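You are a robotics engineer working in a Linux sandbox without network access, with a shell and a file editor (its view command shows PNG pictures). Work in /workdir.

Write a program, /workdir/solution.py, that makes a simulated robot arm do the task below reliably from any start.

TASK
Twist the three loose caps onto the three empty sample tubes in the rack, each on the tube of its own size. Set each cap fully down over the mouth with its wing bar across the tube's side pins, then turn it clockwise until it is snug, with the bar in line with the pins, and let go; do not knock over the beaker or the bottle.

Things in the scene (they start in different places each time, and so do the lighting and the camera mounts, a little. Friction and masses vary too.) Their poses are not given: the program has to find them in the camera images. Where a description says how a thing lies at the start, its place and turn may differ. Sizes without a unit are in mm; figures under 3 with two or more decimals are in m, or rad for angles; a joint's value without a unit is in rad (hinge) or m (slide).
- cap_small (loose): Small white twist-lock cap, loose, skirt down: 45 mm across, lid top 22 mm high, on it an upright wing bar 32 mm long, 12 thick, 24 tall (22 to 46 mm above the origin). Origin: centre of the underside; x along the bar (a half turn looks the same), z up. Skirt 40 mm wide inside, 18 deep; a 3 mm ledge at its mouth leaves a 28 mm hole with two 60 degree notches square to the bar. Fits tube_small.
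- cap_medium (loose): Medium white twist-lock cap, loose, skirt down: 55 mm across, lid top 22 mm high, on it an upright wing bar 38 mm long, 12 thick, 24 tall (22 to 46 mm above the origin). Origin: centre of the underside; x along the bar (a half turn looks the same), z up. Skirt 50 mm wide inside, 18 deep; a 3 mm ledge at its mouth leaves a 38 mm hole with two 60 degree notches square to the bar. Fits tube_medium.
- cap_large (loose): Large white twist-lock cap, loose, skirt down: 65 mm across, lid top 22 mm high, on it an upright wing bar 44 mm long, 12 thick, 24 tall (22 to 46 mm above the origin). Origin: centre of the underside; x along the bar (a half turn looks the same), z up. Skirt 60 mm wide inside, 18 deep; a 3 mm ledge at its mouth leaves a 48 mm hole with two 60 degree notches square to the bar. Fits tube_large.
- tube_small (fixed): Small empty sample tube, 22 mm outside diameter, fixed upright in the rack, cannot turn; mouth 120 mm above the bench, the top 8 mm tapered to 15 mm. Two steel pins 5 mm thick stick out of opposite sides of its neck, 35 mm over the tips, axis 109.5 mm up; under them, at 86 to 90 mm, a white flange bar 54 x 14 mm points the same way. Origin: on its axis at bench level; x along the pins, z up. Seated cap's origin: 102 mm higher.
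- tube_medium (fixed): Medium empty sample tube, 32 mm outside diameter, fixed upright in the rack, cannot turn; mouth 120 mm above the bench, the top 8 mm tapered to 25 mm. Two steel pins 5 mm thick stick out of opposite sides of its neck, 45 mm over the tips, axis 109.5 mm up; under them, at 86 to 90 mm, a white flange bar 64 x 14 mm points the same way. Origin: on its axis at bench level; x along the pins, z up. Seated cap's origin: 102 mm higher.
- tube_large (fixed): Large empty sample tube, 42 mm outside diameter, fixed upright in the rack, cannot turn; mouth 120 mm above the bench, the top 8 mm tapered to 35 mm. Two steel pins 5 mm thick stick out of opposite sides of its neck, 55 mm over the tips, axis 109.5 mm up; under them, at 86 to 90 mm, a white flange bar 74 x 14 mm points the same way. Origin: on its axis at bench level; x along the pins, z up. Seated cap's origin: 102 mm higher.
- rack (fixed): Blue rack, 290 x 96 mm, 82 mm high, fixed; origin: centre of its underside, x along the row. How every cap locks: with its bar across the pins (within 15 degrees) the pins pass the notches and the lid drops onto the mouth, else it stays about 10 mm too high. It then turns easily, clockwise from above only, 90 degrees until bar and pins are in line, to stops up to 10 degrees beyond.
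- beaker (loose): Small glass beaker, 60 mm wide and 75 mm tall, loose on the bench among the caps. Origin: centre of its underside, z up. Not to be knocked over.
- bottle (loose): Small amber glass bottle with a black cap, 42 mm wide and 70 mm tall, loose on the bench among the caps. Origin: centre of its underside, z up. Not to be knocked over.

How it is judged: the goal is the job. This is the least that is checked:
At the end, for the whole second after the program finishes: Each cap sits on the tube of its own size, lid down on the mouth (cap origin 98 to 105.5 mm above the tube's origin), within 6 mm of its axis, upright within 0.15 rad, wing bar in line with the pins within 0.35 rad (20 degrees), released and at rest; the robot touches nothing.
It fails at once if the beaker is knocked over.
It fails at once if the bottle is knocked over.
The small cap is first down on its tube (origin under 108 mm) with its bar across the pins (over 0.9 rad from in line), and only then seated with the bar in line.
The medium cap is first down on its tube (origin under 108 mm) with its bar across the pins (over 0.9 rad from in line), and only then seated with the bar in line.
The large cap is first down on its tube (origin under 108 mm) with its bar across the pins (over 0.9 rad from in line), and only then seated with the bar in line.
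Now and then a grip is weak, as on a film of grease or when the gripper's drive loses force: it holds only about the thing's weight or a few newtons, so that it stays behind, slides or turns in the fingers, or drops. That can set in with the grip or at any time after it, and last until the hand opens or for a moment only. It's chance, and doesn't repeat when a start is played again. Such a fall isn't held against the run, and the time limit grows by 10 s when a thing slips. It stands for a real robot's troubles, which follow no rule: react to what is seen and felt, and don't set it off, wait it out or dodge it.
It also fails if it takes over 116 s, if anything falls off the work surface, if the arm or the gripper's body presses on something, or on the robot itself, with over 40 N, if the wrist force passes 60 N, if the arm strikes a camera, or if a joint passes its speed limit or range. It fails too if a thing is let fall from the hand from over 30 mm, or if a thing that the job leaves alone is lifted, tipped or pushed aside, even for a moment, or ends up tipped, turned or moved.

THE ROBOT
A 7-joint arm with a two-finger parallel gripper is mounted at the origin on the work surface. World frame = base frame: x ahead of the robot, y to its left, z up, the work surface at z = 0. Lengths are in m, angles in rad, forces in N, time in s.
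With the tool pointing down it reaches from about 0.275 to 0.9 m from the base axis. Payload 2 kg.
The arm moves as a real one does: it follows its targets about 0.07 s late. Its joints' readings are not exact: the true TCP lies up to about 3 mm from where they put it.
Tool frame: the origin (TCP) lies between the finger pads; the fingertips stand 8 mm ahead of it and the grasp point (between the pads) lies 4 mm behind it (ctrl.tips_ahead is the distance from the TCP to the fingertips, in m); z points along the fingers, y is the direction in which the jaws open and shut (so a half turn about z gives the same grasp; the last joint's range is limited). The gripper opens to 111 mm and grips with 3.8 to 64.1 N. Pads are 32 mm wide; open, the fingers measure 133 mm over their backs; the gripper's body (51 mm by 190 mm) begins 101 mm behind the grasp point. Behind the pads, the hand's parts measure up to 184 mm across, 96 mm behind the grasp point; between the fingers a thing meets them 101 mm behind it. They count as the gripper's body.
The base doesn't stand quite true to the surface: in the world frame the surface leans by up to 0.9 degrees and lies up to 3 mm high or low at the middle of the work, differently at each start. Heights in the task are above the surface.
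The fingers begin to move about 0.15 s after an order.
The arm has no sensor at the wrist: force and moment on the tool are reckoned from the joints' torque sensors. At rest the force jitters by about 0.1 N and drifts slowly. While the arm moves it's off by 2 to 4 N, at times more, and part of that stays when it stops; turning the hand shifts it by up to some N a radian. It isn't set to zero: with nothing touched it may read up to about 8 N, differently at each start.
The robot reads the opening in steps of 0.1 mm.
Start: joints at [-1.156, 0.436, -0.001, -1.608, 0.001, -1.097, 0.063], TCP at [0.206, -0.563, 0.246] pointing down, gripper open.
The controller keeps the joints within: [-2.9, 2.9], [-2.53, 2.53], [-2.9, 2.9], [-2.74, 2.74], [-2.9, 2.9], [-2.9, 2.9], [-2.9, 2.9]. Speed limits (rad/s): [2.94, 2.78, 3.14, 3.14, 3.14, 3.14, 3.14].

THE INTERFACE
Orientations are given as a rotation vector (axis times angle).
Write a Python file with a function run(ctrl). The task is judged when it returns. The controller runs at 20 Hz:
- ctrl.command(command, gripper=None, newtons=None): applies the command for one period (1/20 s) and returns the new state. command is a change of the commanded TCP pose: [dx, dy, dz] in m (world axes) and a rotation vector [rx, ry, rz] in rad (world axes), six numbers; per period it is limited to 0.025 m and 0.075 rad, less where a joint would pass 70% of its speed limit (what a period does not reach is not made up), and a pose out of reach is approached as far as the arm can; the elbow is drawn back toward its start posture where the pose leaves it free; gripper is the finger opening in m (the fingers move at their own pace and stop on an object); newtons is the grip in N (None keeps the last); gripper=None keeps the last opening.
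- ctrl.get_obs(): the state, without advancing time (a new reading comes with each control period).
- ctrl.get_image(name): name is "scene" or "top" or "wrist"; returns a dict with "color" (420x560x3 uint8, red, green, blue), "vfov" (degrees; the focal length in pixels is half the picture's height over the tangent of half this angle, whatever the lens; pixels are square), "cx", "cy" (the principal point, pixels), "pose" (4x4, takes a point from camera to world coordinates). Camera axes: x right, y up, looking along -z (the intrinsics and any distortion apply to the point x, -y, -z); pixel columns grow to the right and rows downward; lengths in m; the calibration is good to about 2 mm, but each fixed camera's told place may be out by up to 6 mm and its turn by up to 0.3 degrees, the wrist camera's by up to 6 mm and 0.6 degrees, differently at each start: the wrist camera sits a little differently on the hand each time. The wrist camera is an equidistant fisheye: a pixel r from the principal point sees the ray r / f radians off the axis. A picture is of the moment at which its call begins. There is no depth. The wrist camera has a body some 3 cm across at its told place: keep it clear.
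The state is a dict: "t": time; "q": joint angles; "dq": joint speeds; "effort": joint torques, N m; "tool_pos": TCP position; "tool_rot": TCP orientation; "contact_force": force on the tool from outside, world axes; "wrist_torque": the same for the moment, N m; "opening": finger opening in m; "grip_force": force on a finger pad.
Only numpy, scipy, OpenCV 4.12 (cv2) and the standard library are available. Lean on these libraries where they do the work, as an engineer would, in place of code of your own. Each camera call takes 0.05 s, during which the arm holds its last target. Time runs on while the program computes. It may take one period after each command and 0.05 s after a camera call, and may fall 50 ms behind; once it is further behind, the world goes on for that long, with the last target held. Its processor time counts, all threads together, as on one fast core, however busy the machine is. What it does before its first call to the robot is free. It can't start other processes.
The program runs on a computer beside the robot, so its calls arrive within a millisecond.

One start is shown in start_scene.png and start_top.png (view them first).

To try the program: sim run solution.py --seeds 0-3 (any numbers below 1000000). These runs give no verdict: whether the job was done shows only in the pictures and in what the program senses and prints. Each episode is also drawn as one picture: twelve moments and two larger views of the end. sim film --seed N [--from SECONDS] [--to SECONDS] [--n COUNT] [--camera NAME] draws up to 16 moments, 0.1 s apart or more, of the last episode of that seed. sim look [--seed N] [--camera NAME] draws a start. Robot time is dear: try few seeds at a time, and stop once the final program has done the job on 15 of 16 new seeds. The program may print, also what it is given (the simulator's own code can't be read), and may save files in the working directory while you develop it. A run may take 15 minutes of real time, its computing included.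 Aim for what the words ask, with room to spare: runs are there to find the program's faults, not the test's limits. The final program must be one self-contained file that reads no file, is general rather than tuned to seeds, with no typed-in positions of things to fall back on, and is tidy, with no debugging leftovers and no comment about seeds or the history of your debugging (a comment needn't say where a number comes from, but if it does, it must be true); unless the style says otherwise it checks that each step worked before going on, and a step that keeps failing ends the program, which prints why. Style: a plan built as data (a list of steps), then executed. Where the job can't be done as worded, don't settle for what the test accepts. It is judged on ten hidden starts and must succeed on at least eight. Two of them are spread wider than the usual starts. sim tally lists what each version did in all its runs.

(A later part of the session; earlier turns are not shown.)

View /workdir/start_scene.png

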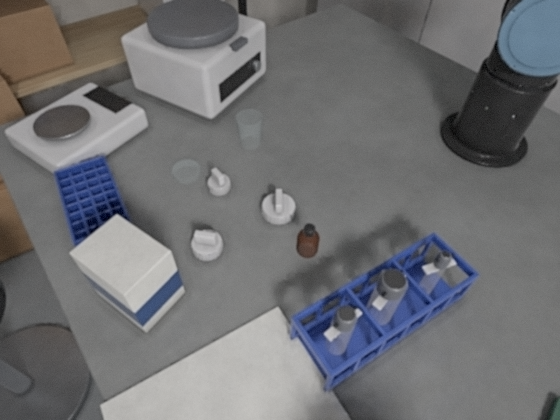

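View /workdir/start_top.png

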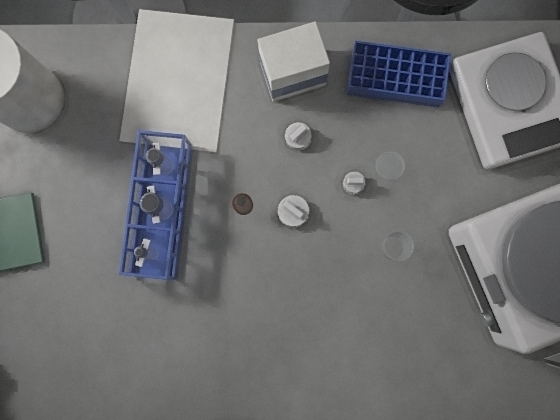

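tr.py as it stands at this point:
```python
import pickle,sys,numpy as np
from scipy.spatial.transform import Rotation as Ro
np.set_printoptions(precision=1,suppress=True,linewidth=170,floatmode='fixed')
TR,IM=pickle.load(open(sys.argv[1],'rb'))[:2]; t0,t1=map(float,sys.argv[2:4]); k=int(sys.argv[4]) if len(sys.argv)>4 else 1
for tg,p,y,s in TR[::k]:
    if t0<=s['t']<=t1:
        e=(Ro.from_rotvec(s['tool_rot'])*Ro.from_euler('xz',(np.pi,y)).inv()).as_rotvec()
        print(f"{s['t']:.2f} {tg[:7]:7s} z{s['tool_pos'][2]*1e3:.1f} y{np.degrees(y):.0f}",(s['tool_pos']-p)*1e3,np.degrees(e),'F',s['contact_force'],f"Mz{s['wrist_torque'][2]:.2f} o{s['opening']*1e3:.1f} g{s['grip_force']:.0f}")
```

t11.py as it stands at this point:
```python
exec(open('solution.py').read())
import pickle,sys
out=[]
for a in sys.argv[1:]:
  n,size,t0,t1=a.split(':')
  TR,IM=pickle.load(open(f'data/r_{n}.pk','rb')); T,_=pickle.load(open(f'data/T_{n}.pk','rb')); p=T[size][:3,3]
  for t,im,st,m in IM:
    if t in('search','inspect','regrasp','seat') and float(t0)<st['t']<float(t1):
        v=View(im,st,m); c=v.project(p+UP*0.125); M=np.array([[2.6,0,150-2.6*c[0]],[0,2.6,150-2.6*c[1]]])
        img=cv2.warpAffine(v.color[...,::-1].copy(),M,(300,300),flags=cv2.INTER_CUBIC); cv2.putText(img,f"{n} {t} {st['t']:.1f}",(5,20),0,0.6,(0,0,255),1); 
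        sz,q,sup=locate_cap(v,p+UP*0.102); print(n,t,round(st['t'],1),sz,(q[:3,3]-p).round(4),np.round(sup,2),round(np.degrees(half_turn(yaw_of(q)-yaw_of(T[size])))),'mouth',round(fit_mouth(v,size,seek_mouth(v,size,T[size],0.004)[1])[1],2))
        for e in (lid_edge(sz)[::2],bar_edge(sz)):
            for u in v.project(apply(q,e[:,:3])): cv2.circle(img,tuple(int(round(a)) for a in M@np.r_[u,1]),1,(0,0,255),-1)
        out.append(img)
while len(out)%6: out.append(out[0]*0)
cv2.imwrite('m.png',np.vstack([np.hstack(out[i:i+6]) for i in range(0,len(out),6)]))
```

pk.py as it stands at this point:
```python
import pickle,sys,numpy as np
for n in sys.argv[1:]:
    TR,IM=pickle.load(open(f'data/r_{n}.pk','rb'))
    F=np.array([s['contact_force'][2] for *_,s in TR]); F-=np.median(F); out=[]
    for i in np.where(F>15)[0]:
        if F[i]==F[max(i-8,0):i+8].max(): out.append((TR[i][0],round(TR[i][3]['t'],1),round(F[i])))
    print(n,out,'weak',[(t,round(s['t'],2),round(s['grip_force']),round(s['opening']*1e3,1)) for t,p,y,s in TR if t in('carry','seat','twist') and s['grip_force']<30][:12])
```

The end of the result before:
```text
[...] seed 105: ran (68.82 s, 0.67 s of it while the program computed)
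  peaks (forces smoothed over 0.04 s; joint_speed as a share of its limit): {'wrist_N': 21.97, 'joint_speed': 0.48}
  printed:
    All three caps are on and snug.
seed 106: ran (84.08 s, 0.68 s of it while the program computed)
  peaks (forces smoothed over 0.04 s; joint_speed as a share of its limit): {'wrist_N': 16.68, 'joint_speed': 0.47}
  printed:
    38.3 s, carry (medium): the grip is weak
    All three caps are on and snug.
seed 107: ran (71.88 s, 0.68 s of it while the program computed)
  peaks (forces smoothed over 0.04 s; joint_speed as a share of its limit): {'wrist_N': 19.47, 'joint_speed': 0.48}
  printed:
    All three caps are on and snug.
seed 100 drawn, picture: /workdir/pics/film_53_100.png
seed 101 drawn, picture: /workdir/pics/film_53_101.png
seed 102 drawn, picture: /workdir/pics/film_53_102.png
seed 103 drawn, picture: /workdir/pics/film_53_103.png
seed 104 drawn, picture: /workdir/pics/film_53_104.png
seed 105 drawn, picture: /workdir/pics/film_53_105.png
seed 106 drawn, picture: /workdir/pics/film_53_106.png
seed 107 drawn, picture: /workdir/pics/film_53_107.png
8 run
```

```bash
cd /workdir; cat > ends.py <<'E'
import cv2,numpy as np,sys,glob
o=[]
for s in sys.argv[1:]:
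    f=sorted(glob.glob(f'pics/film_*_{s}.png'),key=lambda x:int(x.split('_')[1]))[-1]; im=cv2.imread(f)
    a=np.hstack([im[675:1015,130:470],im[735:1075,690:1100]]).copy(); cv2.putText(a,s,(5,25),0,0.8,(0,0,255),2); o.append(a)
cv2.imwrite('m.png',np.vstack([np.hstack(o[i:i+2]) for i in range(0,len(o),2)]))
E
python3 ends.py 100 101 102 103 104 105 106 107; sim film --seed 100 --from 29.6 --to 31.8 --n 12 --camera wrist; sim run d.py --seeds 100
```

View /workdir/m.png

```text
picture: /workdir/pics/part_2_100.png
seed 100: ran (69.41 s, 0.66 s of it while the program computed)
  peaks (forces smoothed over 0.04 s; joint_speed as a share of its limit): {'wrist_N': 21.29, 'joint_speed': 0.49}
  printed:
    All three caps are on and snug.
    r_26 s: seat+0.2 sl0 xy0.5 tw-3 saw-0 z101 | m: seat+1.4 sl0 xy1.1 tw-5 saw-4 z102 | l: seat+0.2 sl0 xy0.3 tw-7 saw-7 z98 |
seed 100 drawn, picture: /workdir/pics/film_54_100.png
1 run
```

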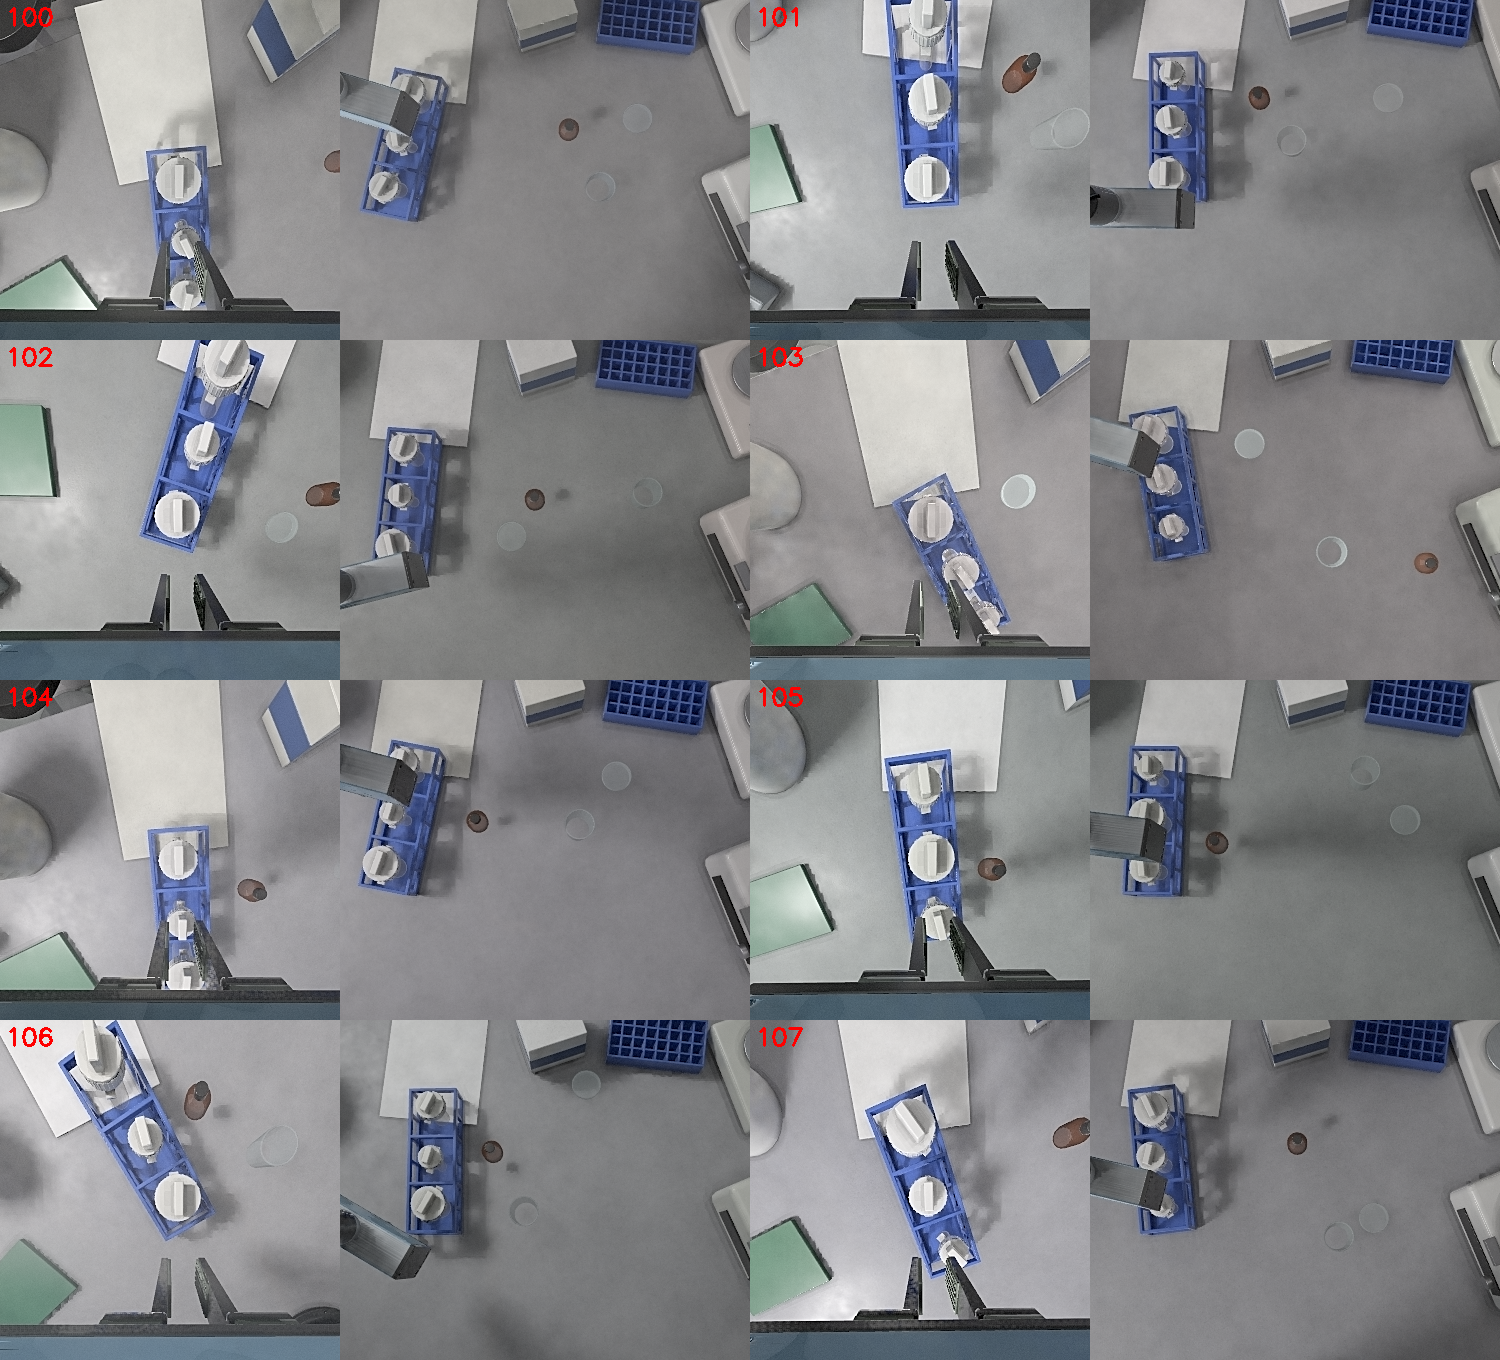

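```bash
cd /workdir; sim run solution.py --seeds 108-115 | grep -v drawn; python3 ends.py 108 109 110 111 112 113 114 115
```

View /workdir/m.png

```text
seed 108: ran (81.34 s, 0.69 s of it while the program computed)
  peaks (forces smoothed over 0.04 s; joint_speed as a share of its limit): {'wrist_N': 18.53, 'joint_speed': 0.49}
  printed:
    58.1 s, carry (medium): the grip is weak
    All three caps are on and snug.
seed 109: ran (71.78 s, 0.68 s of it while the program computed)
  peaks (forces smoothed over 0.04 s; joint_speed as a share of its limit): {'wrist_N': 22.21, 'joint_speed': 0.48}
  printed:
    All three caps are on and snug.
seed 110: ran (69.01 s, 0.66 s of it while the program computed)
  peaks (forces smoothed over 0.04 s; joint_speed as a share of its limit): {'wrist_N': 20.1, 'joint_speed': 0.48}
  printed:
    All three caps are on and snug.
seed 111: ran (70.78 s, 0.68 s of it while the program computed)
  peaks (forces smoothed over 0.04 s; joint_speed as a share of its limit): {'wrist_N': 20.8, 'joint_speed': 0.49}
  printed:
    All three caps are on and snug.
seed 112: ran (103.87 s, 0.67 s of it while the program computed)
  peaks (forces smoothed over 0.04 s; joint_speed as a share of its limit): {'wrist_N': 21.3, 'joint_speed': 0.51}
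  printed:
    18.3 s, carry (small): the grip is weak
    51.7 s, carry (large): the grip is weak
    81.7 s, grasp (medium): the hand is blocked above the lid
    All three caps are on and snug.
seed 113: ran (70.08 s, 0.68 s of it while the program computed)
  peaks (forces smoothed over 0.04 s; joint_speed as a share of its limit): {'wrist_N': 20.13, 'joint_speed': 0.5}
  printed:
    All three caps are on and snug.
seed 114: ran (83.14 s, 0.69 s of it while the program computed)
  peaks (forces smoothed over 0.04 s; joint_speed as a share of its limit): {'wrist_N': 17.22, 'joint_speed': 0.48}
  printed:
    16.7 s, carry (large): the grip is weak
    All three caps are on and snug.
seed 115: ran (71.31 s, 0.71 s of it while the program computed)
  peaks (forces smoothed over 0.04 s; joint_speed as a share of its limit): {'wrist_N': 22.88, 'joint_speed': 0.48}
  printed:
    All three caps are on and snug.
8 run
```

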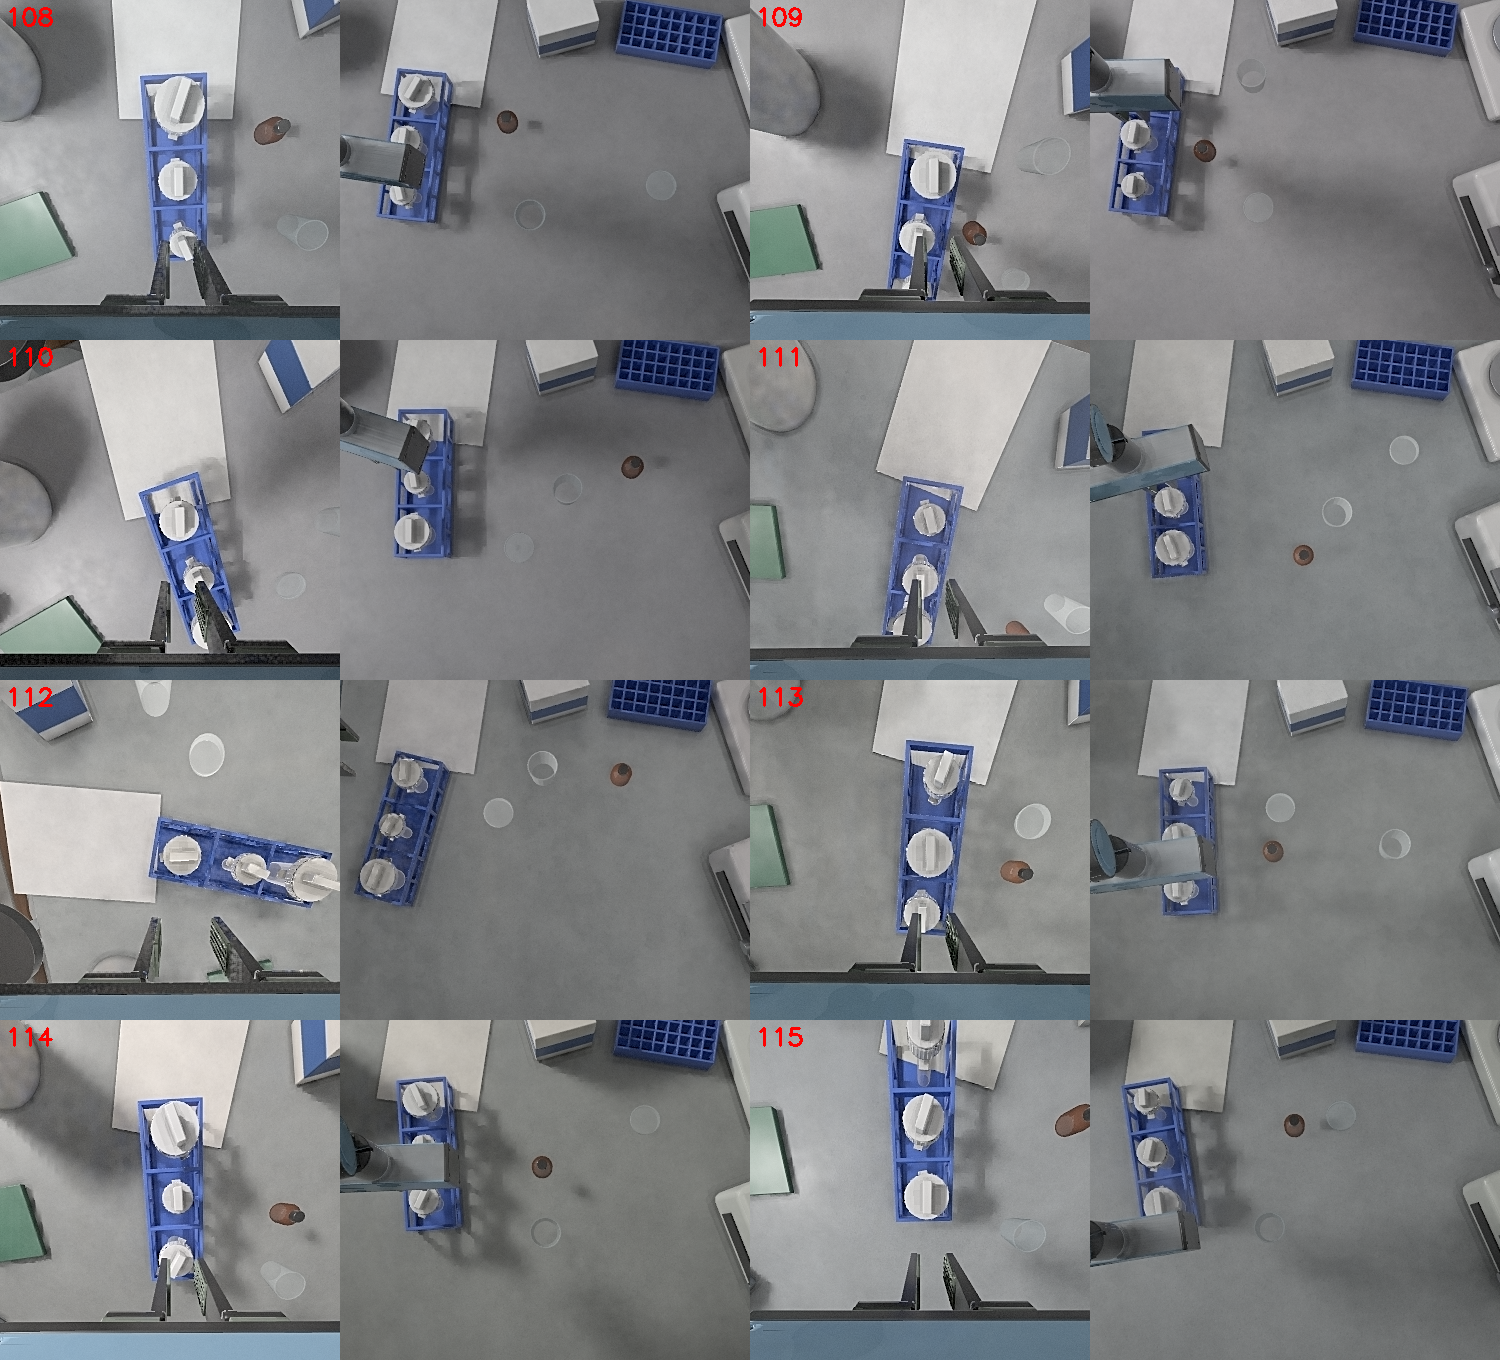

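```bash
cd /workdir; sim film --seed 112 --from 79 --to 90 --n 12 --camera scene; sim tally | tail -8; grep -nE "open\(|pickle|seed|import " solution.py; wc -l solution.py
```

```text
picture: /workdir/pics/part_3_112.png
version 6, di.py: 4 runs, on seeds 6-9; peak wrist force 44 N, highest fall 109 mm, largest shift of a thing to be left alone 0 mm
version 7, di.py: 4 runs, on seeds 10-13; peak wrist force 24 N, highest fall 0 mm, largest shift of a thing to be left alone 0 mm
version 8, di.py: 3 runs, on seeds 12,14-15; peak wrist force 24 N, highest fall 22 mm, largest shift of a thing to be left alone 0 mm
version 9, di.py: 4 runs, on seeds 12,15-17; peak wrist force 54 N, highest fall 39 mm, largest shift of a thing to be left alone 0 mm
version 10, di.py: 3 runs, on seeds 12,15,18; peak wrist force 21 N, highest fall 16 mm, largest shift of a thing to be left alone 0 mm
version 11, di.py: 2 runs, on seeds 1,9; peak wrist force 23 N, highest fall 0 mm, largest shift of a thing to be left alone 0 mm
version 12, solution.py as it stands: 16 runs, on seeds 100-115; peak wrist force 23 N, highest fall 0 mm, largest shift of a thing to be left alone 0 mm
version 13, d.py: 1 runs, on seeds 100; peak wrist force 21 N, highest fall 0 mm, largest shift of a thing to be left alone 0 mm
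7:import itertools
8:from collections import Counter, namedtuple
10:import cv2
11:import numpy as np
12:from scipy.ndimage import maximum_filter
13:from scipy.optimize import least_squares
14:from scipy.spatial.transform import Rotation
913 solution.py
```

View /workdir/pics/part_3_112.png

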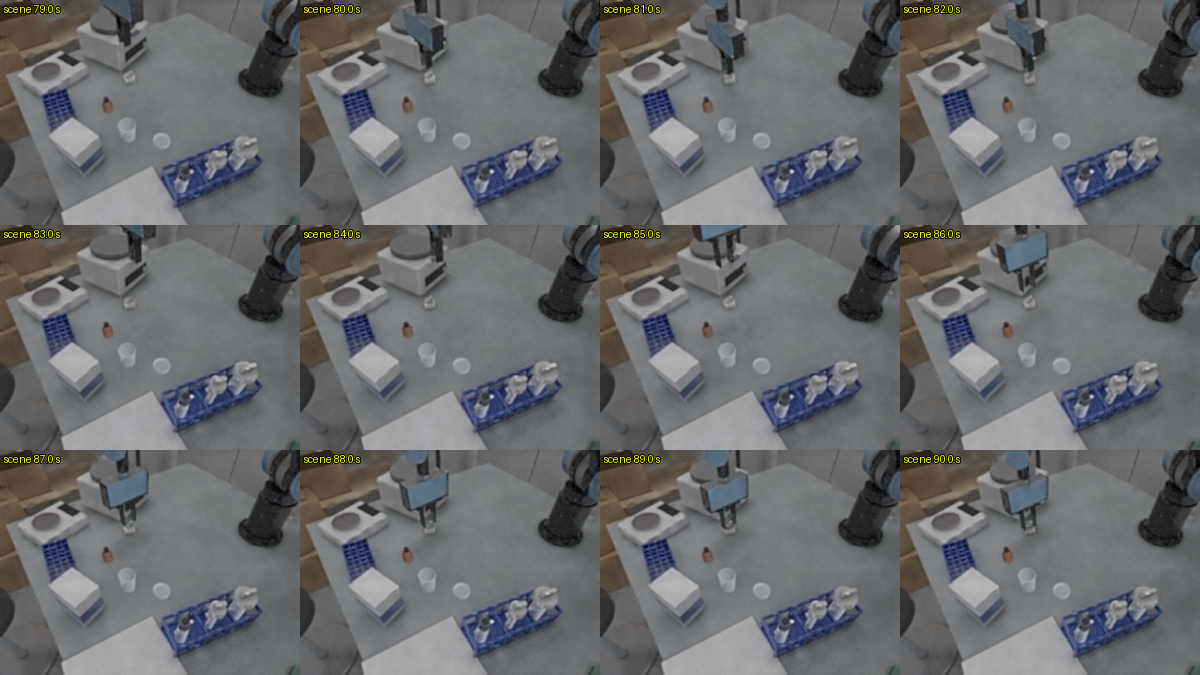

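```bash
cd /workdir; cat d.py inj_drop.py > di.py; sim run di.py --seeds 6,20,21,22 | grep -v drawn; sim tally | tail -1
```

```text
seed 6: ran (98.73 s, 0.78 s of it while the program computed)
  peaks (forces smoothed over 0.04 s; joint_speed as a share of its limit): {'wrist_N': 25.03, 'joint_speed': 0.53}
  printed:
    inject 17.775 [0.434 0.041 0.141]
    18.3 s, carry (large): the cap dropped
    inject 51.975 [ 0.534 -0.071  0.142]
    52.5 s, carry (small): the cap dropped
    All three caps are on and snug.
    r_29 l: seat+2.3 sl0 xy2.5 tw-7 saw-7 z107 | s: seat+0.1 sl0 xy0.0 tw-2 saw-0 z106 | m: seat+0.8 sl0 xy1.1 tw-7 saw-6 z103 |
seed 20: ran (101.88 s, 0.73 s of it while the program computed)
  peaks (forces smoothed over 0.04 s; joint_speed as a share of its limit): {'wrist_N': 22.15, 'joint_speed': 0.48}
  printed:
    inject 18.0333 [ 0.455 -0.156  0.132]
    18.2 s, carry (medium): the grip is weak
    18.7 s, put_back (medium): the cap dropped
    inject 54.3833 [ 0.444 -0.265  0.135]
    55.1 s, carry (large): the cap dropped
    All three caps are on and snug.
    r_30 m: seat+0.2 sl0 xy1.0 tw-7 saw-4 z102 | l: seat+0.3 sl0 xy1.6 tw-6 saw-4 z104 | s: seat-0.8 sl0 xy0.2 tw-17 saw+1 z103 |
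seed 21: ran (65.21 s, 1.76 s of it while the program computed)
  peaks (forces smoothed over 0.04 s; joint_speed as a share of its limit): {'wrist_N': 12.26, 'joint_speed': 0.48}
  printed:
    inject 18.4667 [ 0.635 -0.058  0.141]
    18.6 s, carry (small): the grip was weak for a moment, but held
    18.7 s, carry (small): the grip is weak
    19.2 s, put_back (small): the cap dropped
    24.1 s, find (small): no upright cap of this size is to be seen
    34.8 s, find (small): no upright cap of this size is to be seen
    41.2 s, find (small): no upright cap of this size is to be seen
    53.2 s, find (small): no upright cap of this size is to be seen
    63.9 s, find (small): no upright cap of this size is to be seen
    Stopped, as this keeps failing: find (small): no upright cap of this size is to be seen.
    r_28 
seed 22: ran (60.61 s, 1.76 s of it while the program computed)
  peaks (forces smoothed over 0.04 s; joint_speed as a share of its limit): {'wrist_N': 13.83, 'joint_speed': 0.48}
  printed:
    inject 17.6333 [0.549 0.041 0.167]
    19.0 s, seat (small): the cap dropped
    23.8 s, find (small): no upright cap of this size is to be seen
    33.5 s, find (small): no upright cap of this size is to be seen
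    42.7 s, find (small): no upright cap of this size is to be seen
    50.8 s, find (small): no upright cap of this size is to be seen
    59.3 s, find (small): no upright cap of this size is to be seen
    Stopped, as this keeps failing: find (small): no upright cap of this size is to be seen.
    r_27 
4 run
version 14, di.py: 4 runs, on seeds 6,20-22; peak wrist force 25 N, highest fall 111 mm, largest shift of a thing to be left alone 0 mm
```

```bash
cd /workdir; python3 - <<'E'
exec(open('solution.py').read())
import pickle
o=[]
for n in (28,27):
    TR,IM=pickle.load(open(f'data/r_{n}.pk','rb'))
    i=[k for k,x in enumerate(IM) if x[0]=='search'][0]
    o.append(np.hstack([cv2.resize(IM[k][1]['color'][:330,:,::-1],None,fx=1.6,fy=1.6,interpolation=cv2.INTER_CUBIC) for k in (i,i+1)]))
cv2.imwrite('m.png',np.vstack(o))
TR,IM=pickle.load(open(f'data/r_30.pk','rb'))
print([round(s['t'],1) for t,p,y,s in TR if t=='twist'][-1])
E
python3 tr.py data/r_30.pk 98.6 100.2 2
```

View /workdir/m.png

```text
98.7
98.68 twist   z134.0 y9 [-0.2  0.3 -0.2] [-0.2  0.0 -0.1] F [ 0.9 -9.5  0.5] Mz1.06 o12.0 g40
98.78 inspect z134.0 y9 [-0.2  0.2 -0.2] [-0.1 -0.0  0.0] F [ 1.0 -7.6 -1.9] Mz0.82 o11.8 g40
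98.88 inspect z134.0 y9 [-0.2  0.2 -0.2] [ 0.0 -0.0  0.1] F [ 0.6 -6.3 -2.6] Mz0.94 o12.0 g40
98.98 inspect z134.3 y9 [-0.3 -0.2  0.1] [ 0.0  0.0 -0.2] F [-0.0 -7.1  0.5] Mz0.14 o23.3 g0
99.08 inspect z134.6 y9 [-0.2 -0.4  0.3] [ 0.0 -0.0 -0.1] F [-0.0 -6.9  0.6] Mz0.12 o25.6 g0
99.18 inspect z134.6 y9 [-0.1 -0.2  0.4] [ 0.0 -0.0 -0.1] F [ 0.1 -7.1  0.5] Mz0.15 o26.0 g0
99.28 inspect z135.0 y9 [-0.1 -0.1 -3.4] [ 0.0 -0.0 -0.1] F [ 0.2 -7.2 -0.3] Mz0.15 o26.0 g0
99.38 inspect z141.4 y9 [ -2.0  -0.9 -12.9] [-0.1  0.3 -0.1] F [-0.3 -7.1 -1.7] Mz0.15 o26.0 g0
99.48 inspect z159.1 y9 [ -1.5  -0.9 -12.3] [-0.1  0.2 -0.1] F [-0.3 -5.7  0.1] Mz0.10 o26.0 g0
99.58 inspect z178.7 y9 [-0.3 -0.3 -9.8] [ 0.0 -0.1 -0.0] F [-1.0 -6.7 -0.0] Mz0.00 o26.0 g0
99.68 inspect z195.7 y9 [ 0.1 -0.1 -3.9] [ 0.1 -0.2 -0.0] F [-1.5 -7.1  1.0] Mz-0.01 o26.0 g0
99.78 inspect z203.6 y9 [1.6 0.5 3.5] [ 0.2 -0.4  0.0] F [-0.7 -7.0  1.2] Mz-0.02 o26.0 g0
99.88 inspect z201.8 y9 [ 8.4  1.6 -1.1] [ 0.0 -0.1 -0.0] F [-0.4 -6.4 -0.3] Mz-0.08 o26.0 g0
99.98 inspect z200.9 y9 [10.8  1.1 -6.8] [-0.2  0.4 -0.1] F [-0.5 -6.4 -0.6] Mz0.03 o26.0 g0
100.08 inspect z206.5 y9 [ 9.2  1.1 -5.9] [-0.1  0.4 -0.1] F [-0.7 -6.3  0.2] Mz0.05 o26.0 g0
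100.18 inspect z213.3 y9 [ 9.5  1.6 -3.8] [-0.0  0.2 -0.0] F [-0.5 -6.7  1.2] Mz0.07 o26.0 g0
```

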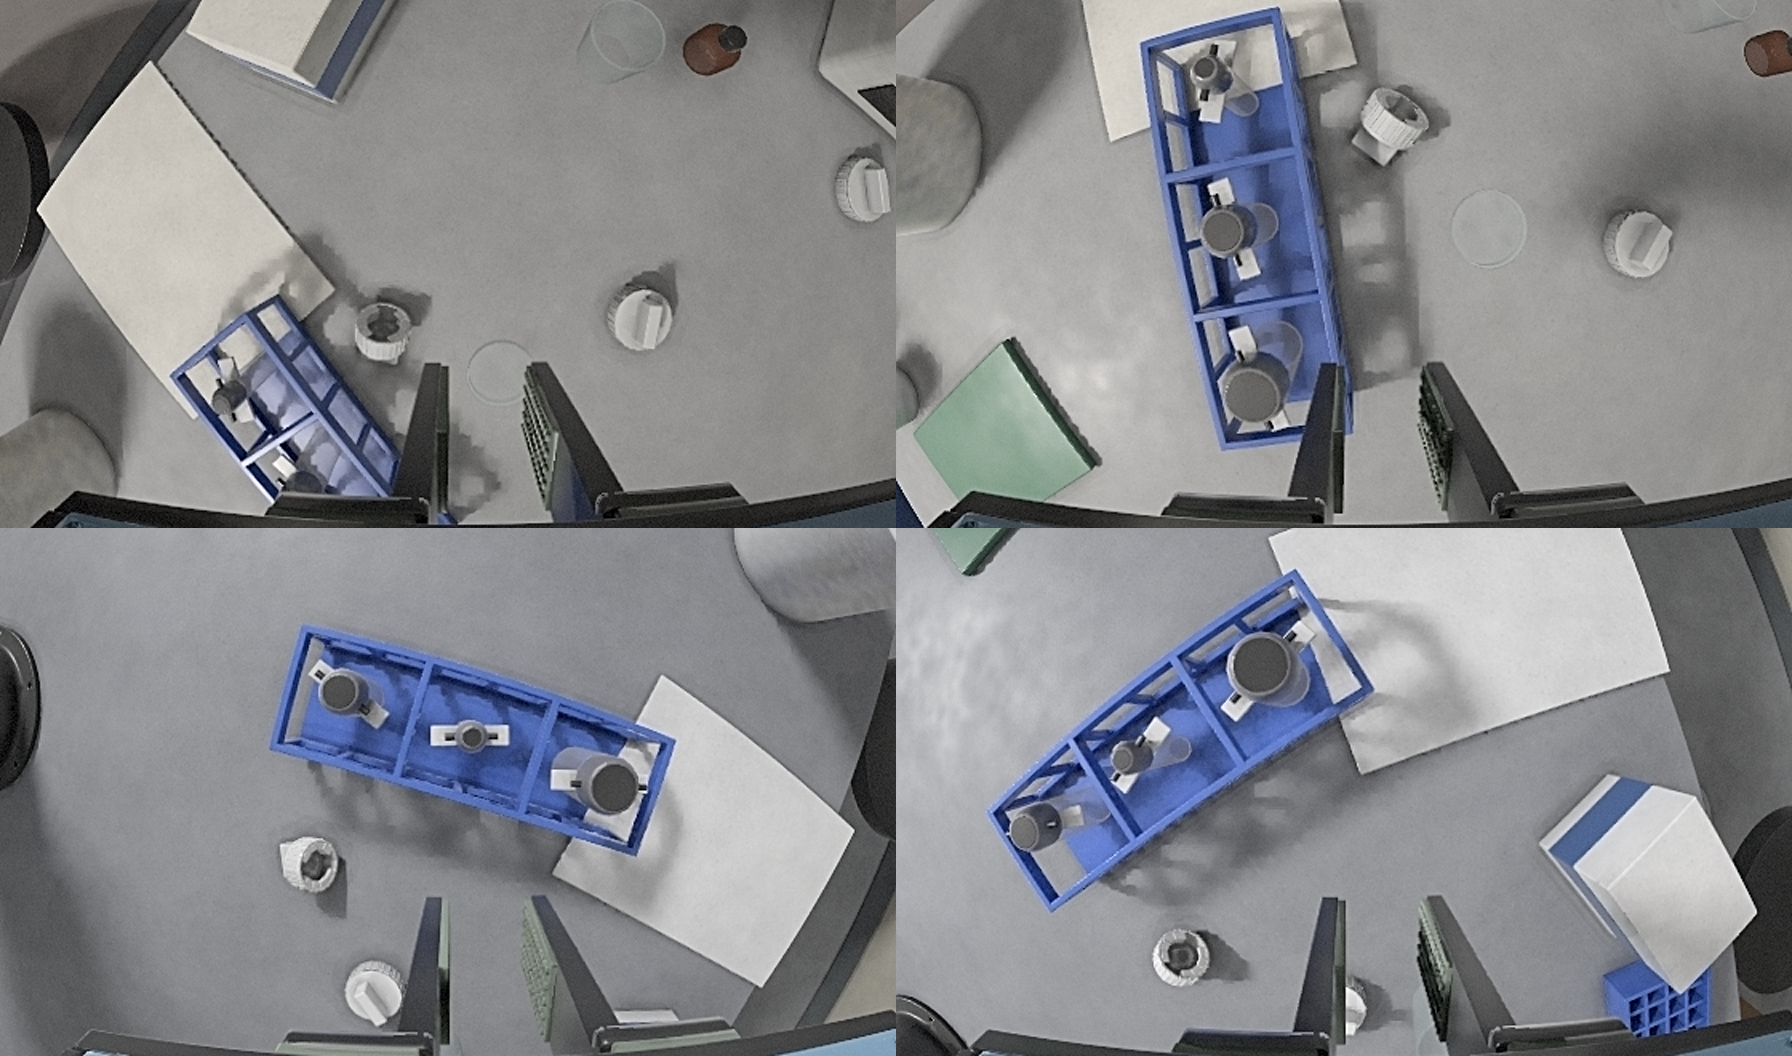

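```bash
cd /workdir; python3 tr.py data/r_30.pk 97.2 98.7 2; python3 t11.py 30:small:90:102
```

View /workdir/m.png

```text
97.28 twist   z134.4 y28 [-0.6 -0.1 -0.1] [-0.0 -0.0  1.1] F [ 0.2 -8.7 -0.0] Mz-0.13 o11.8 g40
97.38 twist   z134.4 y27 [-0.6 -0.1 -0.1] [-0.0 -0.0  1.0] F [ 0.6 -8.3  0.2] Mz-0.07 o11.8 g40
97.48 twist   z134.3 y25 [-0.5 -0.1 -0.2] [-0.0 -0.0  1.0] F [ 0.6 -8.9  0.2] Mz-0.04 o11.8 g40
97.58 twist   z134.2 y23 [-0.4 -0.3 -0.3] [-0.0 -0.0  1.0] F [ 0.3 -8.4  0.9] Mz0.04 o11.8 g40
97.68 twist   z134.1 y22 [-0.4 -0.2 -0.4] [-0.0  0.0  1.1] F [-0.5 -7.9  1.6] Mz0.25 o11.8 g40
97.78 twist   z134.0 y20 [-1.1  0.1 -0.6] [-0.0  0.1  1.1] F [-2.4 -8.2  2.6] Mz0.12 o11.8 g40
97.88 twist   z134.0 y18 [-1.2  0.2 -0.5] [-0.0  0.1  1.1] F [-2.1 -7.9  2.2] Mz0.35 o11.8 g40
97.98 twist   z134.0 y16 [-1.3  0.4 -0.5] [-0.0  0.1  1.2] F [-3.0 -6.7  2.7] Mz0.44 o11.8 g40
98.08 twist   z134.0 y15 [-1.4  0.7 -0.5] [0.0 0.2 1.2] F [-3.1 -6.4  2.8] Mz0.59 o11.8 g40
98.18 twist   z134.0 y13 [-1.5  0.9 -0.5] [0.0 0.2 1.2] F [-3.7 -4.5  3.7] Mz0.65 o11.8 g40
98.28 twist   z134.0 y11 [-1.6  1.1 -0.5] [0.0 0.2 1.3] F [-4.2 -4.3  3.8] Mz0.83 o11.8 g40
98.38 twist   z134.0 y10 [-1.6  1.3 -0.5] [0.0 0.2 1.4] F [-3.9 -3.5  3.5] Mz1.17 o12.0 g40
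98.48 twist   z134.0 y8 [-1.7  1.5 -0.5] [0.0 0.2 1.4] F [-4.6 -3.8  3.4] Mz1.27 o12.1 g40
98.58 twist   z134.0 y8 [-0.0  0.1 -0.2] [-0.0  0.2 -0.5] F [-3.2 -3.1  5.5] Mz1.47 o12.2 g40
98.68 twist   z134.0 y9 [-0.2  0.3 -0.2] [-0.2  0.0 -0.1] F [ 0.9 -9.5  0.5] Mz1.06 o12.0 g40
30 seat 91.4 small [ 0.0039 -0.0116  0.0945] [0.43 0.44 0.11] -32 mouth 1.0
30 inspect 100.5 small [-0.002   0.      0.1033] [1.   0.88 0.  ] 1 mouth 0.25
```

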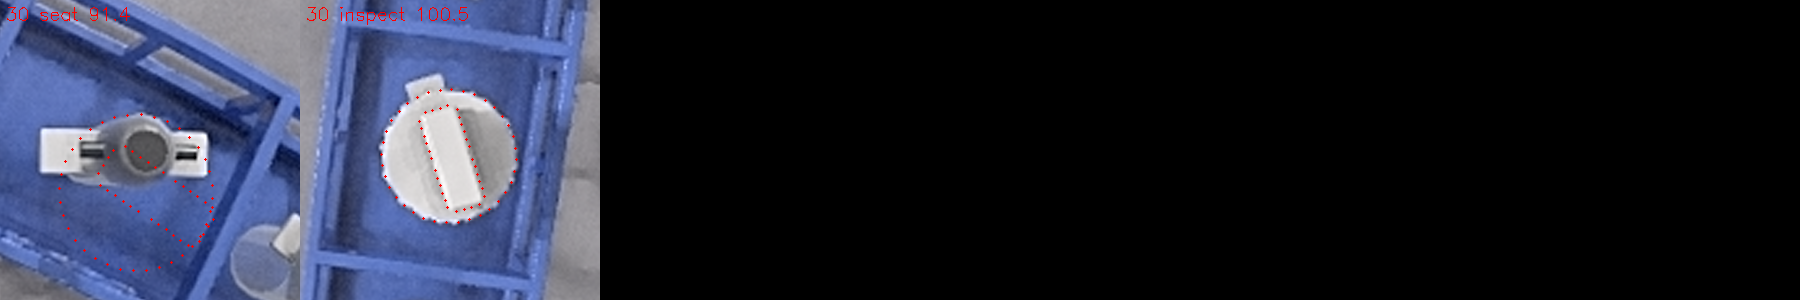

